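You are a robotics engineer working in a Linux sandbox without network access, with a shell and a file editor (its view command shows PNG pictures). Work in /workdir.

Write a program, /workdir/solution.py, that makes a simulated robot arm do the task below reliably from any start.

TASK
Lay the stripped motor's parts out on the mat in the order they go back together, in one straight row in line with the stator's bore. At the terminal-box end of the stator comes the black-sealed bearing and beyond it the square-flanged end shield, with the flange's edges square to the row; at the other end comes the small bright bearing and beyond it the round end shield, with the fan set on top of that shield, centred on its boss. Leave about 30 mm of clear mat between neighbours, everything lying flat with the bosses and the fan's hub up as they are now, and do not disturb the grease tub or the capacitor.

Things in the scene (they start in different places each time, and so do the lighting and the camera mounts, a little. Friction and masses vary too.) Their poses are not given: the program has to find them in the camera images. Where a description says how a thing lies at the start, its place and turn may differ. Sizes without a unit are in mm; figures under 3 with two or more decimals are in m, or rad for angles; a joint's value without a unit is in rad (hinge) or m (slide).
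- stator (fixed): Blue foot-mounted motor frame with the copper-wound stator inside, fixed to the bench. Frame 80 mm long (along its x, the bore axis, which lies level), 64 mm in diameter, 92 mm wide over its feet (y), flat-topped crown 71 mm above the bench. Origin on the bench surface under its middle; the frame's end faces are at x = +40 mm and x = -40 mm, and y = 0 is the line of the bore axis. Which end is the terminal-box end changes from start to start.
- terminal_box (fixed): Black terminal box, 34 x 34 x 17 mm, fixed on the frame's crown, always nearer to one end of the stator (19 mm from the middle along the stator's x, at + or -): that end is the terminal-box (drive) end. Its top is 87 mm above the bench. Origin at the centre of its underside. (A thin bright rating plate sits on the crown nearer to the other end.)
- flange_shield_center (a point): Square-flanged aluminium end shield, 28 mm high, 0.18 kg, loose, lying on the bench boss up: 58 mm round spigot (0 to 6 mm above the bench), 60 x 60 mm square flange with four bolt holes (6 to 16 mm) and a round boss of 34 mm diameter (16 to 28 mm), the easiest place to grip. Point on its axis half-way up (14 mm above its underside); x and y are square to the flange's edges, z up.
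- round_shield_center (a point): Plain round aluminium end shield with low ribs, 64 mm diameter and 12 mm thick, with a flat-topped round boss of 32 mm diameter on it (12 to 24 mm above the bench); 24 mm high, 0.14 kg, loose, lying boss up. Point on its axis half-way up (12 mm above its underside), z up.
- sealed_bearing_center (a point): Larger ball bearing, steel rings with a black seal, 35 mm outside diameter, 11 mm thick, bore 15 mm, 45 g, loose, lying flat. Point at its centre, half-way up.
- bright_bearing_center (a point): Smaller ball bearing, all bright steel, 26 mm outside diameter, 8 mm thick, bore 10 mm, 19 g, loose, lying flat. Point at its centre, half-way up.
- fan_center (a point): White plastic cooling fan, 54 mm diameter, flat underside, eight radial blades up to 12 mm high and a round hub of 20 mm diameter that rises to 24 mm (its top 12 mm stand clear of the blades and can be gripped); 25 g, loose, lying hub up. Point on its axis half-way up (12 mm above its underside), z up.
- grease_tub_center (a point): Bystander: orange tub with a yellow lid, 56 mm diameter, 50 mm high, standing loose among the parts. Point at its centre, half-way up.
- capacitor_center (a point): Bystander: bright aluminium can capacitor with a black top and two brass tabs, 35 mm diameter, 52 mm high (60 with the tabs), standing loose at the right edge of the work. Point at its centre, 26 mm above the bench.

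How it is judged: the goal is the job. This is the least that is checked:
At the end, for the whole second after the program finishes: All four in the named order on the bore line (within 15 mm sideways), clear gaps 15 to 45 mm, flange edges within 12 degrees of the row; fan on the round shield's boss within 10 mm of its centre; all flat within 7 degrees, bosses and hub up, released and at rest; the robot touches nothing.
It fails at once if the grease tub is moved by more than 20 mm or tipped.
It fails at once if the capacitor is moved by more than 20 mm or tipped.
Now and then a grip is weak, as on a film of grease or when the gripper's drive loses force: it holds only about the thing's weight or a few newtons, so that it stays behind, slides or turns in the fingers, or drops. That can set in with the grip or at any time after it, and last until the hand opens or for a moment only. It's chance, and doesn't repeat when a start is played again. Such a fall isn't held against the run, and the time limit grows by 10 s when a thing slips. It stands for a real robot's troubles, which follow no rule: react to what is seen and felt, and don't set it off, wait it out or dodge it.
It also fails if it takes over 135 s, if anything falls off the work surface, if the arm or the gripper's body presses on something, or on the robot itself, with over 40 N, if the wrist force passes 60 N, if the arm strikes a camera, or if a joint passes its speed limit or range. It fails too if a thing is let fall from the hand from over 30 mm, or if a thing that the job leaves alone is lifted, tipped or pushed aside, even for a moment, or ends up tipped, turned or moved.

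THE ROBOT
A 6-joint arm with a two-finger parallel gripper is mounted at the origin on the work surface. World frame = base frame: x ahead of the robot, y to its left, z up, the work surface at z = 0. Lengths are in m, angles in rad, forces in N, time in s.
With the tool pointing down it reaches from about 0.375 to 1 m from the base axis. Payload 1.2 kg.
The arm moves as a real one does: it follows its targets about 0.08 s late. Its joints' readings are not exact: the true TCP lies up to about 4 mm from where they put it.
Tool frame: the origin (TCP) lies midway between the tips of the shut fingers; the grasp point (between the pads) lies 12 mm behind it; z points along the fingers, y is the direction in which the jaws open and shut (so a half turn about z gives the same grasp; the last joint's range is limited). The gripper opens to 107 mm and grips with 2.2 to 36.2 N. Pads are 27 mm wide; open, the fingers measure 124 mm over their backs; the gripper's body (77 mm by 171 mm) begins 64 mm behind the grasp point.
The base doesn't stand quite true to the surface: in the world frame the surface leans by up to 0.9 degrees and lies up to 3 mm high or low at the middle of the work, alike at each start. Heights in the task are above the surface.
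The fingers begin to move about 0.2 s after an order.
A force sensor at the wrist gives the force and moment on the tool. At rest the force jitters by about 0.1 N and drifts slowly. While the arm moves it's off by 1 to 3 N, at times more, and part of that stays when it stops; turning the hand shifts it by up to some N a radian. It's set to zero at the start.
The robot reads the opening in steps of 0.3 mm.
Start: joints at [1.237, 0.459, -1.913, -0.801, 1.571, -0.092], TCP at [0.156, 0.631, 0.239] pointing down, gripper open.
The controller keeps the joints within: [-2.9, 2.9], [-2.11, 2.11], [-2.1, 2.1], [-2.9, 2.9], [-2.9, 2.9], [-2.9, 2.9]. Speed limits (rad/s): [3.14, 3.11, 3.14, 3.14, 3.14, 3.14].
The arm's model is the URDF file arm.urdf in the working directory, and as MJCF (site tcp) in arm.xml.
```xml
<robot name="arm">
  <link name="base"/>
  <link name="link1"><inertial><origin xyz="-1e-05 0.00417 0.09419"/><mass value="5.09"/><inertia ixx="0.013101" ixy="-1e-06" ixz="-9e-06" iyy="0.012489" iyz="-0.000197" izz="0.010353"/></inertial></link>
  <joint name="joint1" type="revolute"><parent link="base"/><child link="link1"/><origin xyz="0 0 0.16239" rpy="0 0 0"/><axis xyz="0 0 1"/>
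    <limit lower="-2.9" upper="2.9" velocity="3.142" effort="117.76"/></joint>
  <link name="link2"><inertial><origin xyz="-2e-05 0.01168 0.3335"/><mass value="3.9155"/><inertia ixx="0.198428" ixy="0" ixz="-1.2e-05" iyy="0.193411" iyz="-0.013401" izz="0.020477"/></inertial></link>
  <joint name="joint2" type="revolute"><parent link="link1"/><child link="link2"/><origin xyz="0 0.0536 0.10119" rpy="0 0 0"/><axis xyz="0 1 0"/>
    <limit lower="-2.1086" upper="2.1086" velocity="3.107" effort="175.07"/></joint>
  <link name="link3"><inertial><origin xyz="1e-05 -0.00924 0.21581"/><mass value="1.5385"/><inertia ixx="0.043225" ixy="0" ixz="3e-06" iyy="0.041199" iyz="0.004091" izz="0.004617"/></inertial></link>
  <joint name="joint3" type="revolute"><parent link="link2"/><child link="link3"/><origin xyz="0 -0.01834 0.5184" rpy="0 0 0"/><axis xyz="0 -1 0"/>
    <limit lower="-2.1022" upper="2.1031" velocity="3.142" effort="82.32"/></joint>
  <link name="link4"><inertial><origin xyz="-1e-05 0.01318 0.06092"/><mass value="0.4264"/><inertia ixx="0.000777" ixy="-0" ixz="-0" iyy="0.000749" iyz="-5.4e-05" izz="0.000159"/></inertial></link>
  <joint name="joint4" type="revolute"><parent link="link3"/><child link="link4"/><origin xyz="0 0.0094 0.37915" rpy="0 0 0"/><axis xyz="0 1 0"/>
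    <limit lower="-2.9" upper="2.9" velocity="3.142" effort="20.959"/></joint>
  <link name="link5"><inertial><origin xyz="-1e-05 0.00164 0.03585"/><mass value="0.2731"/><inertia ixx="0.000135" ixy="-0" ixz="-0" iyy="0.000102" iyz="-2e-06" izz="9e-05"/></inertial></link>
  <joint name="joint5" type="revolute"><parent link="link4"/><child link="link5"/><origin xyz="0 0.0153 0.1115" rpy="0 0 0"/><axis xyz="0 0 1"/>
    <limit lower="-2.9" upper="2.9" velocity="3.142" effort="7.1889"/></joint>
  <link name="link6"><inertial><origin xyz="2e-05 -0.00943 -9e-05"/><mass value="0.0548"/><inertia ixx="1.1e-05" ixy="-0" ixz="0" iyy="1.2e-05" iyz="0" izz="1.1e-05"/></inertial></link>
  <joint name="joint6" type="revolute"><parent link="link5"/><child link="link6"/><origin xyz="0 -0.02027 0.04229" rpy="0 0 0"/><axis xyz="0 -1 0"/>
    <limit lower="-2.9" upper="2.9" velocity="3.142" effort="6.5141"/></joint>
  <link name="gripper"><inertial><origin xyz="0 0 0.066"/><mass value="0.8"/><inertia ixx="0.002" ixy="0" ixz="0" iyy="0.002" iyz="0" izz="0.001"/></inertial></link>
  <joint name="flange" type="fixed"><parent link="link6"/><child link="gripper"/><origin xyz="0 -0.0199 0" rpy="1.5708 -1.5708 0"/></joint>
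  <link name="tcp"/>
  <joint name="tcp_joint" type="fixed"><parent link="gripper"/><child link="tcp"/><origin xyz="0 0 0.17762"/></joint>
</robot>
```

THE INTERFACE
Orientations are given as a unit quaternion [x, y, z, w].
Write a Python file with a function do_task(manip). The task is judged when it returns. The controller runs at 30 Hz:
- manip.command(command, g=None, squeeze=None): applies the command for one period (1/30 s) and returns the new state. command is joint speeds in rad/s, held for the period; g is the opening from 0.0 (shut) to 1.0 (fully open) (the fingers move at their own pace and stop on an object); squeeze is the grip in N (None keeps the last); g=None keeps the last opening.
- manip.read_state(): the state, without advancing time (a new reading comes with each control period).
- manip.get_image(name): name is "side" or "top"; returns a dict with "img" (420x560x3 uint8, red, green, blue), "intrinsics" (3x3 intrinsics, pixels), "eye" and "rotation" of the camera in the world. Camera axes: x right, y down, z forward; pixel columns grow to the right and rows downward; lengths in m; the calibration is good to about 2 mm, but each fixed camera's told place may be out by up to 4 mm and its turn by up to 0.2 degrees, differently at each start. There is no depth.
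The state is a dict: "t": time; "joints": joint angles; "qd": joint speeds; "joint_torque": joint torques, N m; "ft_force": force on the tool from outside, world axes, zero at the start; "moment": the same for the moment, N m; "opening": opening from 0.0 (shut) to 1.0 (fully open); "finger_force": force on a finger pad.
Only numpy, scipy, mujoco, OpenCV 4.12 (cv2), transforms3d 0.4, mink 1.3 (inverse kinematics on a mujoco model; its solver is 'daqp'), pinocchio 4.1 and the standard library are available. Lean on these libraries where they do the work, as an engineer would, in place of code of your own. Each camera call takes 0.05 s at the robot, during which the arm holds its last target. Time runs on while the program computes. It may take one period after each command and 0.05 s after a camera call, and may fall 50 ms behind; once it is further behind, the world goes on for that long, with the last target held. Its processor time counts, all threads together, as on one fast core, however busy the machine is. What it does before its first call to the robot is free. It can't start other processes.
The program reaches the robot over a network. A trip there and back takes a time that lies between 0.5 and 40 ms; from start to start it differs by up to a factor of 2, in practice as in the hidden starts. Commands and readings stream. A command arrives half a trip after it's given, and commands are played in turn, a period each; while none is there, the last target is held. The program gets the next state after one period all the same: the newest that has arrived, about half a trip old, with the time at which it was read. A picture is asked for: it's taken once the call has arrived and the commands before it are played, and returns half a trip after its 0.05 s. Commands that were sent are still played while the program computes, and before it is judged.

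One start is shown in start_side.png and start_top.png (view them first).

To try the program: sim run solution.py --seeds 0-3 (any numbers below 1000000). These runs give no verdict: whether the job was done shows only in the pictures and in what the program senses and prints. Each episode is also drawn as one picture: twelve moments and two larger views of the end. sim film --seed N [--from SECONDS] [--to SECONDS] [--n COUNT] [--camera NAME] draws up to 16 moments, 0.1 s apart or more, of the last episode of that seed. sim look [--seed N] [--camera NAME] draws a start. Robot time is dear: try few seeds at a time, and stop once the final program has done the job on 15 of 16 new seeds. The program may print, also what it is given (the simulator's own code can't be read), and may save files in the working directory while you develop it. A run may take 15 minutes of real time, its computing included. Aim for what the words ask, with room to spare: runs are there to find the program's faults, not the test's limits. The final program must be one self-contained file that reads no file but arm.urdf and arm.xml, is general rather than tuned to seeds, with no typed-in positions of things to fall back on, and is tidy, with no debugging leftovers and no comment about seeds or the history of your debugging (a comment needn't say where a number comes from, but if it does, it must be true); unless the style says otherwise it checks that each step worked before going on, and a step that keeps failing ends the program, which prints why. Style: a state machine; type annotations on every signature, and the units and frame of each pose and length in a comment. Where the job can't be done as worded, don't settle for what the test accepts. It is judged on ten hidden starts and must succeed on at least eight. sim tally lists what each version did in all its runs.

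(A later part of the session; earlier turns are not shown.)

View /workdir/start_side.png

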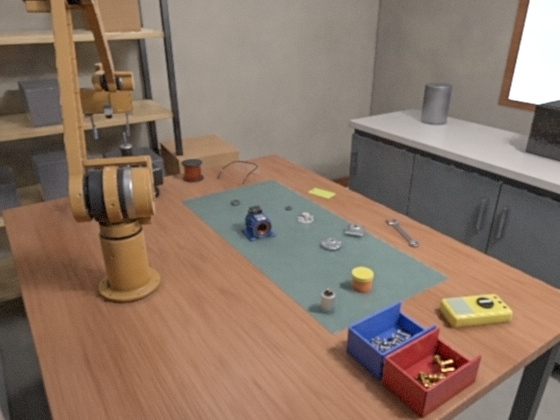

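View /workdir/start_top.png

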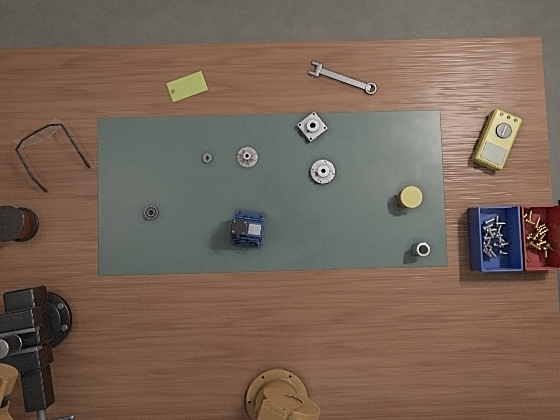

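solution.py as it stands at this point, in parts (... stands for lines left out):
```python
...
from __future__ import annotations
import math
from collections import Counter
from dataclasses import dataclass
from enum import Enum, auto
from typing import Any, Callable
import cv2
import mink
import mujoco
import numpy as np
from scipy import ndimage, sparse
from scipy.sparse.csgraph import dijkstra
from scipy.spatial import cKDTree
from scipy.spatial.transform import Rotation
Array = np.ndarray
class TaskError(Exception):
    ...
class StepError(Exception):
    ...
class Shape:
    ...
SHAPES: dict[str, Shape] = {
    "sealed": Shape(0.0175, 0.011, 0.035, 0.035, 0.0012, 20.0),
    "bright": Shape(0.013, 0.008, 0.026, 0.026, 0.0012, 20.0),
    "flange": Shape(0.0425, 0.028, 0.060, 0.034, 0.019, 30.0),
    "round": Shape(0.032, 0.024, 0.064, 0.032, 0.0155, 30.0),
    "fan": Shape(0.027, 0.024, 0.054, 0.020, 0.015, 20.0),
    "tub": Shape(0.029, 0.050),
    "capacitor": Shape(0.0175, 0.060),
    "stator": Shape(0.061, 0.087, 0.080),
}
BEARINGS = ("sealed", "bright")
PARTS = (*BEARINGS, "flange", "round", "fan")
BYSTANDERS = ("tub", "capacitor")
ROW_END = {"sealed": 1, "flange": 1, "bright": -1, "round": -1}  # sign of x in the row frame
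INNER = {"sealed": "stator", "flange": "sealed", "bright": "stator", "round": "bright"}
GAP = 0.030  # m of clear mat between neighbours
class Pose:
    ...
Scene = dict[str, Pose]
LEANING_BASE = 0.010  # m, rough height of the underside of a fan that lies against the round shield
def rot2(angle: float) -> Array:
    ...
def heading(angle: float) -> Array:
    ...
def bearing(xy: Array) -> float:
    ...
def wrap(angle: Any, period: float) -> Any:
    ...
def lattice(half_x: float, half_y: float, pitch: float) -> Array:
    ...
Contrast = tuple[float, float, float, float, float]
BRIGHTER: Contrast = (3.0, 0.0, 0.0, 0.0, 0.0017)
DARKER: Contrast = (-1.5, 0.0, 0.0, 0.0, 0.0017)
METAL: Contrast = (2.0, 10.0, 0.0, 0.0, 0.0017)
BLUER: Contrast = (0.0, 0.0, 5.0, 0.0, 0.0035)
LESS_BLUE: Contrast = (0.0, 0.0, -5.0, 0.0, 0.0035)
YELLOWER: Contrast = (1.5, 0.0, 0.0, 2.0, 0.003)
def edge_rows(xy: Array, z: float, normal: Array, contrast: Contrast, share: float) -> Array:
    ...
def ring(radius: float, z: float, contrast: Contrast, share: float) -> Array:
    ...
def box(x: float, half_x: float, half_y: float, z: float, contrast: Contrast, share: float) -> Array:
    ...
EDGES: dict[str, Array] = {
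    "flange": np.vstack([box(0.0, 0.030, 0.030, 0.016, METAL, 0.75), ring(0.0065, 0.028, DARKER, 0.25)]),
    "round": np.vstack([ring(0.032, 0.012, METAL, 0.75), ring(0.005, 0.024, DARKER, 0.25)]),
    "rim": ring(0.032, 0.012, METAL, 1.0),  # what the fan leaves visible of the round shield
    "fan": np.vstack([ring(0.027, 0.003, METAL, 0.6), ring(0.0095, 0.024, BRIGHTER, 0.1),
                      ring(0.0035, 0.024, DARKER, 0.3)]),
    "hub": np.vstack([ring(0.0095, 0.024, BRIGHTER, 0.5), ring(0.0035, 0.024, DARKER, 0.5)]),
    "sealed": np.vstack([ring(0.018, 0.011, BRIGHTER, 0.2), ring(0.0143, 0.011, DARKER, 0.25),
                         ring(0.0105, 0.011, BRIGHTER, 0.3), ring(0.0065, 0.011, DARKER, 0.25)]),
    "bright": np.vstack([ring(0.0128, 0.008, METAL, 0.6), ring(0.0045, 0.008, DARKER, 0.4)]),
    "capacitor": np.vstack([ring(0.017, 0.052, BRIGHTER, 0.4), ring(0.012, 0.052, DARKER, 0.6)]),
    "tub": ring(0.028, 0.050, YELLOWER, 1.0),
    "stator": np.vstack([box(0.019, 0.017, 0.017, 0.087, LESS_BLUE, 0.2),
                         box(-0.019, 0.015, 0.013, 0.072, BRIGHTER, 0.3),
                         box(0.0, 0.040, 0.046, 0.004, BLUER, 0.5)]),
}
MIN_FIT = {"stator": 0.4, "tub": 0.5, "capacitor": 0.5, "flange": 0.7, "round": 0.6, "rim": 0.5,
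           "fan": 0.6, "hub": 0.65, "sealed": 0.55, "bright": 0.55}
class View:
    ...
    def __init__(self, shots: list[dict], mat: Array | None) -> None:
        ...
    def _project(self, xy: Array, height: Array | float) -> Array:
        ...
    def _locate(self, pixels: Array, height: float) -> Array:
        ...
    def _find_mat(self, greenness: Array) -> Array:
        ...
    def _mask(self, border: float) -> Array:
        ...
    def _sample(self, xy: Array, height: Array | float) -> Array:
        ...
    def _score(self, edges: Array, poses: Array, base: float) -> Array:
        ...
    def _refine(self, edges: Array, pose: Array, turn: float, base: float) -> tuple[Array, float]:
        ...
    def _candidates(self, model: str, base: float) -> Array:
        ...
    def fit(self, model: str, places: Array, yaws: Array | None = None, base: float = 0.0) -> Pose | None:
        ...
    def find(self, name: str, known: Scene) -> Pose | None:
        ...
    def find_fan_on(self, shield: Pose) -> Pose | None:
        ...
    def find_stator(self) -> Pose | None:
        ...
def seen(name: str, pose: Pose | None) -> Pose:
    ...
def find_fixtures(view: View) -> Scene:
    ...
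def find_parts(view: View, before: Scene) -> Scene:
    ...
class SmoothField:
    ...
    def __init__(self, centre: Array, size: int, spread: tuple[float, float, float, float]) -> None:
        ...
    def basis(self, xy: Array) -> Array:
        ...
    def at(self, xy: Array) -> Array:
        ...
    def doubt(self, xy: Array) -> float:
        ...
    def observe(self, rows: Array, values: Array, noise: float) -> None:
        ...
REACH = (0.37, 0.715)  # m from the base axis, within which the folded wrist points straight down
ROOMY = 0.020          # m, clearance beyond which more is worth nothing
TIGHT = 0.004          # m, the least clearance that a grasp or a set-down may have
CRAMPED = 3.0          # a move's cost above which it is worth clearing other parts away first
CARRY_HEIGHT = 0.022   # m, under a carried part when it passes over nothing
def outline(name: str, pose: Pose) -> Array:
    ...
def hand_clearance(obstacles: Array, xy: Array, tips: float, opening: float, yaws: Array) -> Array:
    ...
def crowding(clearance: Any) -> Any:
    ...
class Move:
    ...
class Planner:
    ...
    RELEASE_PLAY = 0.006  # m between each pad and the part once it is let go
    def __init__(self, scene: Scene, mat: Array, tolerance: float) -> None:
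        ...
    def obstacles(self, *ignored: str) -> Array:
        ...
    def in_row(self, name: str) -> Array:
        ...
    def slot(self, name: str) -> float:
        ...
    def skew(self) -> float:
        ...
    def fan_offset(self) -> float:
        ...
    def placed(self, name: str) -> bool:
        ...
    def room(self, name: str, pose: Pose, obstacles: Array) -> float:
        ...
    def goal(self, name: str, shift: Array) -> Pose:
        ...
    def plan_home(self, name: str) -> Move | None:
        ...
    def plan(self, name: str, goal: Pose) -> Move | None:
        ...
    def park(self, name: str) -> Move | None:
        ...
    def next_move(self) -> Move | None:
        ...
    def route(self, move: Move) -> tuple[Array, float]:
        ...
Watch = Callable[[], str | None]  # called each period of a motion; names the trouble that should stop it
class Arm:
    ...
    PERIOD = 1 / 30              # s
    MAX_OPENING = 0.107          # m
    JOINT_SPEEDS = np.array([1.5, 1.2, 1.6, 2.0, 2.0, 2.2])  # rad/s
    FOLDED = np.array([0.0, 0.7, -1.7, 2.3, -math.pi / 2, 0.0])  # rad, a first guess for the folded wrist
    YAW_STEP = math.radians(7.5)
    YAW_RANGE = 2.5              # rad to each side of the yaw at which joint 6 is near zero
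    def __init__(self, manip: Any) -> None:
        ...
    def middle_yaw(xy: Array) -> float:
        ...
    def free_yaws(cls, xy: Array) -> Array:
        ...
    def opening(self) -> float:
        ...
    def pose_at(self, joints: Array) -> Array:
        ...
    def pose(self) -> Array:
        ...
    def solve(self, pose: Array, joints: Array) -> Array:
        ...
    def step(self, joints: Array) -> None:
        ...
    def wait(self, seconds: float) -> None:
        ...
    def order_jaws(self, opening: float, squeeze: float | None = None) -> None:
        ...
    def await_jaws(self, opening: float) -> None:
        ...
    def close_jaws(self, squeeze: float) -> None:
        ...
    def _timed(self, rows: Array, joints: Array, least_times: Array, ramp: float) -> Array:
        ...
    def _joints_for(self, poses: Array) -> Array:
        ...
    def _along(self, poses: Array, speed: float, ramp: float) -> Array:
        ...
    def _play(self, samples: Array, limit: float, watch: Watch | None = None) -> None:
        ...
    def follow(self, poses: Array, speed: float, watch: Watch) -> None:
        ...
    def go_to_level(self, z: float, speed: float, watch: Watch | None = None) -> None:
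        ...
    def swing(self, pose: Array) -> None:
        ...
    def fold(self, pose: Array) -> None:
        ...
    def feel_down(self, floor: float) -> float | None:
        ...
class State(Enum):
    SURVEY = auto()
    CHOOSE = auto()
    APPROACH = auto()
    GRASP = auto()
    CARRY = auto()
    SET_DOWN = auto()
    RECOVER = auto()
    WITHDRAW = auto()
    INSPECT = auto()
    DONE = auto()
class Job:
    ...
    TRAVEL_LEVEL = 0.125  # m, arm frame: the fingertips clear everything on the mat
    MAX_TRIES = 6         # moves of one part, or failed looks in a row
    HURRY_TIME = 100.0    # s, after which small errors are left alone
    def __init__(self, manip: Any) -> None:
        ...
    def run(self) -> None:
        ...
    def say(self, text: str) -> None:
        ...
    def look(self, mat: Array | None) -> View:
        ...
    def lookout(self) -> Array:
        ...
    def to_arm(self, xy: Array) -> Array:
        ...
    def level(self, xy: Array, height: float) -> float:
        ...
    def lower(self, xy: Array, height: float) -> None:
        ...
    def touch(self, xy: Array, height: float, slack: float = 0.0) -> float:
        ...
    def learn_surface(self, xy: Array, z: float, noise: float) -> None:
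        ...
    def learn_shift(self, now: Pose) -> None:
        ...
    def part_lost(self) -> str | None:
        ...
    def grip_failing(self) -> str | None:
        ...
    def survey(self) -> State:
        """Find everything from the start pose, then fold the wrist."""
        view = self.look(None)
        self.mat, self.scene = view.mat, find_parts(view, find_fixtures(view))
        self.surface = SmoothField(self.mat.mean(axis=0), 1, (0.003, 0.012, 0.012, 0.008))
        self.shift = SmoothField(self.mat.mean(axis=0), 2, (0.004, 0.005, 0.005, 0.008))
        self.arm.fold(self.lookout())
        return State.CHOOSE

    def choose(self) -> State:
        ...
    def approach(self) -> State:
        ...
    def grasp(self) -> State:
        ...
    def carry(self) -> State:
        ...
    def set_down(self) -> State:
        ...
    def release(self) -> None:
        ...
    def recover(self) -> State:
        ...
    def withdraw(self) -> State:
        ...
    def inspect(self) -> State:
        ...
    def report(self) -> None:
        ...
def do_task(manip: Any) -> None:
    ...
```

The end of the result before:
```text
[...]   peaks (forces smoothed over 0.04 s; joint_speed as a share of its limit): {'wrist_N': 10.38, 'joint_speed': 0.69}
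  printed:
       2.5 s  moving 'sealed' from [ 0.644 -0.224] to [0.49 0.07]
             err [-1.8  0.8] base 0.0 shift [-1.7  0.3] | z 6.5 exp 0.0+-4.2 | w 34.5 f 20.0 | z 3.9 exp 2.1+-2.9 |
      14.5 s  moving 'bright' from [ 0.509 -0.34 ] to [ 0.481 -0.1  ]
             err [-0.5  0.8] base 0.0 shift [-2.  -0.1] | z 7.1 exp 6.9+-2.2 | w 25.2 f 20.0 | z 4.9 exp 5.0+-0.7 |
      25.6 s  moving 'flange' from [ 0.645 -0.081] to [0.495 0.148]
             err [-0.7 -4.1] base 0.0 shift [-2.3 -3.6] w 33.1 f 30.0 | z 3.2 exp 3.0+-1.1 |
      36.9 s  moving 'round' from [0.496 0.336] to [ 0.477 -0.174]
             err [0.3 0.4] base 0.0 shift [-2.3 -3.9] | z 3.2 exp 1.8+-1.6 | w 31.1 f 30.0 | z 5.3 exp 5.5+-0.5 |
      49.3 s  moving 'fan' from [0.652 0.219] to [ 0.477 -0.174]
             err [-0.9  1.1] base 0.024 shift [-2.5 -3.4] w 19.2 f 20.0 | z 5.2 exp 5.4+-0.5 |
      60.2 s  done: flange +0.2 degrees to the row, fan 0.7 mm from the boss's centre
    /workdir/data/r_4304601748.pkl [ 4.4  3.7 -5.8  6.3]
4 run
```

```bash
cd /workdir; sed -i 's/1, (0.003, 0.012, 0.012, 0.008))/1, (0.004, 0.012, 0.012, 0.008))/' solution.py
cat solution.py dev/hook.py > dev/logged.py; sim run dev/logged.py --seeds 21 | grep -v "drawn"
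cat > dev/lean_tail.py <<'E'

from dataclasses import replace as _rp
_offs=[(.021,0.),(-.02,.022),(.012,-.036),(-.011,0.)]
_ch=Job.choose
def _choose(self):
    r=_ch(self)
    if r is State.DONE and _offs:
        o=np.array(_offs.pop(0)); print('   >>> misplacing by',o)
        g=Pose(self.scene['round'].xy+o,base=.024); self.move=self.planner.plan('fan',g); self.tries.clear(); self.released=None
        if self.move is None: return _choose(self)
        self._bad=True; return State.APPROACH
    return r
Job.choose=_choose
_sd=Job.set_down
def _set(self):
    if getattr(self,'_bad',False):
        self._bad=False; self.lower(self.move.goal.xy,.024+.015+.003); self.release(); return State.WITHDRAW
    return _sd(self)
Job.set_down=_set
Job.HURRY_TIME=999
E
cat solution.py dev/lean_tail.py dev/hook.py > dev/lean.py; sim run dev/lean.py --seeds 9 | grep -v "mm off"
```

```text
seed 21: ran (62.81 s, 0.49 s of it while the program computed)
  peaks (forces smoothed over 0.04 s; joint_speed as a share of its limit): {'wrist_N': 9.88, 'joint_speed': 0.69}
  printed:
       2.5 s  moving 'round' from [ 0.536 -0.029] to [ 0.573 -0.067]
             err [0.5 2.5] base 0.0 shift [0.2 2.4] | z 4.9 exp 0.0+-4.0 | w 31.1 f 30.0 | z 4.9 exp 4.9+-0.8 |
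      12.6 s  moving 'bright' from [0.566 0.233] to [0.585 0.007]
             err [ 3.  -1.5] base 0.0 shift [3.2 2.3] | z 3.7 exp 4.4+-3.1 | w 25.2 f 20.0 | z 4.5 exp 4.6+-0.6 |
      24.4 s  moving 'fan' from [ 0.465 -0.238] to [ 0.574 -0.065]
             err [ 0.8 -1.1] base 0.024 shift [2.9 2. ] | z 6.2 exp 5.7+-1.3 | w 19.2 f 20.0 | z 4.8 exp 4.9+-0.5 |
      34.5 s  moving 'flange' from [ 0.612 -0.3  ] to [0.62  0.256]
             err [ 1.7 -0.1] base 0.0 shift [4.4 2.3] | z 7.0 exp 5.9+-1.4 | w 33.1 f 30.0 | z 3.3 exp 3.6+-0.6 |
      47.3 s  moving 'sealed' from [ 0.685 -0.112] to [0.608 0.18 ]
             err [-0.   0.4] base 0.0 shift [3.9 2.3] | z 5.9 exp 5.5+-0.7 | w 34.5 f 20.0 | z 3.8 exp 3.9+-0.4 |
      61.3 s  'sealed': gap 34.4 mm, +4.1 mm off the bore line
      61.3 s  'flange': gap 29.8 mm, +2.3 mm off the bore line
      61.3 s  'bright': gap 31.1 mm, -3.2 mm off the bore line
      61.3 s  'round': gap 26.2 mm, +0.1 mm off the bore line
      61.3 s  done: flange +0.7 degrees to the row, fan 1.8 mm from the boss's centre
    /workdir/data/r_4354115788.pkl [ 4.7  2.6 -6.   2.8]
1 run
seed 9: ran (118.92 s, 0.29 s of it while the program computed)
  peaks (forces smoothed over 0.04 s; joint_speed as a share of its limit): {'wrist_N': 9.86, 'joint_speed': 0.7}
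  printed:
       2.5 s  moving 'sealed' from [0.709 0.018] to [ 0.469 -0.04 ]
             err [5.6 1.4] base 0.0 shift [5.3 0.3] | z 5.1 exp 0.0+-4.5 | w 34.5 f 20.0 | z 4.4 exp 3.6+-2.7 |
      13.2 s  moving 'bright' from [ 0.435 -0.277] to [ 0.489 -0.209]
             err [-2.1  2.2] base 0.0 shift [ 4.2 -1.1] | z 6.5 exp 4.3+-3.0 | w 25.2 f 20.0 | z 5.6 exp 6.1+-0.4 |
      22.7 s  moving 'flange' from [ 0.683 -0.185] to [0.459 0.038]
             err [0.1 0.1] base 0.0 shift [ 4.8 -0.1] w 33.1 f 30.0 | z 4.1 exp 4.0+-1.2 |
      32.6 s  moving 'round' from [0.71  0.123] to [ 0.498 -0.281]
             err [-0.7  0.6] base 0.0 shift [ 3.6 -0.7] w 31.1 f 30.0 | z 5.9 exp 6.6+-0.5 |
      43.2 s  moving 'fan' from [0.623 0.119] to [ 0.497 -0.28 ]
             err [-0.   0.9] base 0.024 shift [ 3.6 -0.3] w 19.2 f 20.0 | z 5.9 exp 6.4+-0.5 |
      52.8 s  done: flange -0.5 degrees to the row, fan 0.2 mm from the boss's centre
       >>> misplacing by [0.021 0.   ]
             err [41.5 -4.5] base 0.0 shift [ 3.5 -0.5] w 19.2 f 20.0
      60.8 s  moving 'fan' from [ 0.559 -0.284] to [ 0.497 -0.28 ]
      64.4 s  CARRY failed: 'fan' slipped from the fingers
             err [62.3 -4.5] base 0.0 shift [ 3.5 -0.5] w 19.2 f 20.0
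      66.3 s  moving 'fan' from [ 0.559 -0.285] to [ 0.497 -0.28 ]
             err [-0.1 -0.2] base 0.024 shift [ 3.6 -0.4] w 19.2 f 20.0 | z 5.9 exp 6.4+-0.4 |
      73.7 s  done: flange -0.5 degrees to the row, fan 0.9 mm from the boss's centre
       >>> misplacing by [-0.02   0.022]
             err [ 18.1 -17. ] base 0.024 shift [ 3.6 -0.4] w 19.2 f 20.0
      81.8 s  moving 'fan' from [ 0.495 -0.275] to [ 0.497 -0.281]
      85.9 s  APPROACH failed: nothing was felt under the hand
             err [-2.5  6.2] base 0.024 shift [ 3.6 -0.4] 
      87.7 s  moving 'fan' from [ 0.495 -0.275] to [ 0.497 -0.281]
      91.8 s  APPROACH failed: nothing was felt under the hand
             err [-2.5  6.2] base 0.024 shift [ 3.6 -0.4] 
      93.7 s  moving 'fan' from [ 0.495 -0.275] to [ 0.497 -0.281]
      97.7 s  APPROACH failed: nothing was felt under the hand
             err [-2.5  6.2] base 0.024 shift [ 3.6 -0.4] 
      99.6 s  moving 'fan' from [ 0.495 -0.275] to [ 0.497 -0.281]
     103.6 s  APPROACH failed: nothing was felt under the hand
             err [-2.5  6.2] base 0.024 shift [ 3.6 -0.4] 
     105.5 s  moving 'fan' from [ 0.495 -0.275] to [ 0.497 -0.281]
     109.6 s  APPROACH failed: nothing was felt under the hand
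             err [-2.5  6. ] base 0.024 shift [ 3.6 -0.4] 
     111.4 s  moving 'fan' from [ 0.495 -0.275] to [ 0.497 -0.281]
     115.5 s  APPROACH failed: nothing was felt under the hand
             err [-2.5  6. ] base 0.024 shift [ 3.6 -0.4] 
    stopped: 'fan' is still not in its place after 6 tries
    /workdir/data/r_4414898404.pkl [ 4.7  2.5 -6.   1. ]
seed 9 drawn, picture: /workdir/pics/film_59_9.png
1 run
```

```bash
cd /workdir; cat > dev/crop.py <<'E'
import pickle,cv2,numpy as np,sys
sys.path.insert(0,'.')
from solution import *
o=[]; D=pickle.load(open(sys.argv[1],'rb')); xy=eval(sys.argv[2])
for k in eval(sys.argv[3]):
    v=View([D['shots'][3*k]],None); c=v._project(np.array(xy),0.01)
    o.append(cv2.resize(cv2.getRectSubPix(D['shots'][3*k]['img'],(70,70),tuple(c)),None,fx=6,fy=6,interpolation=cv2.INTER_CUBIC)[...,::-1])
s=D['side']; v.eye=np.array(s['eye']); v.matrix=s['intrinsics']@Rotation.from_quat(s['rotation']).as_matrix().T
o.append(cv2.resize(cv2.getRectSubPix(s['img'],(70,70),tuple(v._project(np.array(xy),.01))),None,fx=6,fy=6,interpolation=cv2.INTER_CUBIC)[...,::-1])
cv2.imwrite('pics/g.png',np.hstack(o))
E
python dev/crop.py data/r_4414898404.pkl "(.5,-.28)" "(5,6,9,10)"; sim film --seed 9 --from 78.5 --to 81 --n 12 --camera side; ls -t pics | head -3
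```

View /workdir/pics/g.png

```text
picture: /workdir/pics/part_0_9.png
part_0_9.png
g.png
film_59_9.png
```

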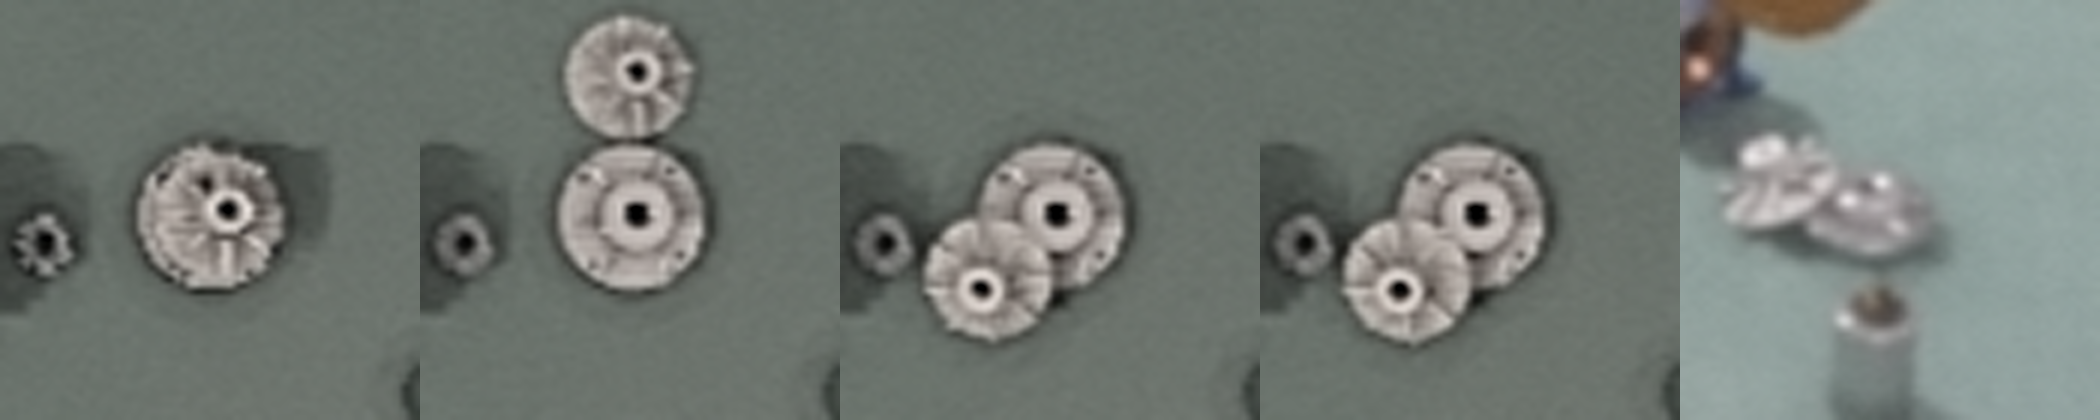

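```bash
cd /workdir; cat > dev/hub.py <<'E'
import sys,glob,pickle; sys.path.insert(0,'.')
import solution as S; from solution import *
np.set_printoptions(precision=2,suppress=True,linewidth=200)
M={'hub':EDGES['hub'],'edge':ring(.0095,.024,BRIGHTER,1),'boss':ring(.015,.024,BRIGHTER,1),'small':ring(.003,.024,DARKER,1), 'ann':ring(.0062,.024,(-3,0,0,0,.0013),1)}
rows={'on':[],'bare':[],'lean':[]}
def sc(v,xy,b):
    p,_=v._refine(EDGES['hub'],np.array([*xy,0]),0.,b); return [v._score(e,p[None],b)[0] for e in M.values()]
for f in sorted(glob.glob('data/r_*.pkl')):
    D=pickle.load(open(f,'rb')); sh=D['shots']; v=View(sh[:3],None); mat=v.mat; s=find_fixtures(v)
    for k in range(0,len(sh),3):
        v=View(sh[k:k+3],mat); s=find_parts(v,s); fan=v.find('fan',{k:p for k,p in s.items() if k!='fan'})
        if fan is not None:
            rows['bare'].append(sc(v,s['round'].xy,0.))
            if np.linalg.norm(fan.xy-s['round'].xy)<.055: rows['lean'].append(sc(v,v._candidates('hub',.01)[np.linalg.norm(v._candidates('hub',.01)-fan.xy,axis=1).argmin()],.01))
        else: rows['on'].append(sc(v,s['fan'].xy,s['fan'].base))
for f in sorted(glob.glob('data/c_*.pkl')):
    v=View(pickle.load(open(f,'rb'))['top'][:3],None); s=find_parts(v,find_fixtures(v)); rows['bare'].append(sc(v,s['round'].xy,0.))
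print(list(M))
for k,r in rows.items(): r=np.array(r); print(k,len(r),r.min(0),np.median(r,0),r.max(0))
print(np.array(rows['on']))
E
python dev/hub.py
```

```text
['hub', 'edge', 'boss', 'small', 'ann']
on 28 [ 0.68  0.39 -0.65  0.89  0.44] [ 0.93  0.87 -0.32  0.99  0.78] [0.98 0.95 0.82 1.   0.98]
bare 126 [0.43 0.14 0.67 0.49 0.94] [0.63 0.29 0.78 0.91 1.  ] [0.69 0.41 0.9  0.99 1.  ]
lean 1 [ 0.92  0.85 -0.29  0.99  0.74] [ 0.92  0.85 -0.29  0.99  0.74] [ 0.92  0.85 -0.29  0.99  0.74]
[[ 0.91  0.82 -0.3   0.99  0.74]
 [ 0.94  0.88 -0.35  1.    0.74]
 [ 0.91  0.83 -0.21  1.    0.66]
 [ 0.93  0.85 -0.24  1.    0.67]
 [ 0.93  0.86 -0.34  1.    0.62]
 [ 0.93  0.87 -0.35  1.    0.52]
 [ 0.97  0.94 -0.46  1.    0.75]
 [ 0.95  0.9  -0.29  1.    0.78]
 [ 0.91  0.84 -0.28  0.99  0.44]
 [ 0.95  0.91 -0.44  1.    0.71]
 [ 0.96  0.92 -0.39  0.99  0.71]
 [ 0.97  0.95 -0.39  0.99  0.7 ]
 [ 0.93  0.87 -0.34  0.99  0.45]
 [ 0.94  0.88 -0.29  0.99  0.63]
 [ 0.98  0.95 -0.65  1.    0.8 ]
 [ 0.93  0.86 -0.24  1.    0.78]
 [ 0.97  0.94 -0.4   0.99  0.9 ]
 [ 0.97  0.94 -0.38  0.99  0.86]
 [ 0.97  0.94 -0.38  0.99  0.86]
 [ 0.96  0.93 -0.37  1.    0.84]
 [ 0.97  0.94 -0.44  1.    0.86]
 [ 0.7   0.42  0.78  0.9   0.98]
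 [ 0.69  0.39  0.82  0.92  0.97]
 [ 0.68  0.39  0.81  0.9   0.98]
 [ 0.69  0.4   0.81  0.9   0.98]
 [ 0.68  0.39  0.81  0.89  0.98]
 [ 0.69  0.4   0.81  0.89  0.98]
 [ 0.68  0.39  0.81  0.9   0.98]]
```

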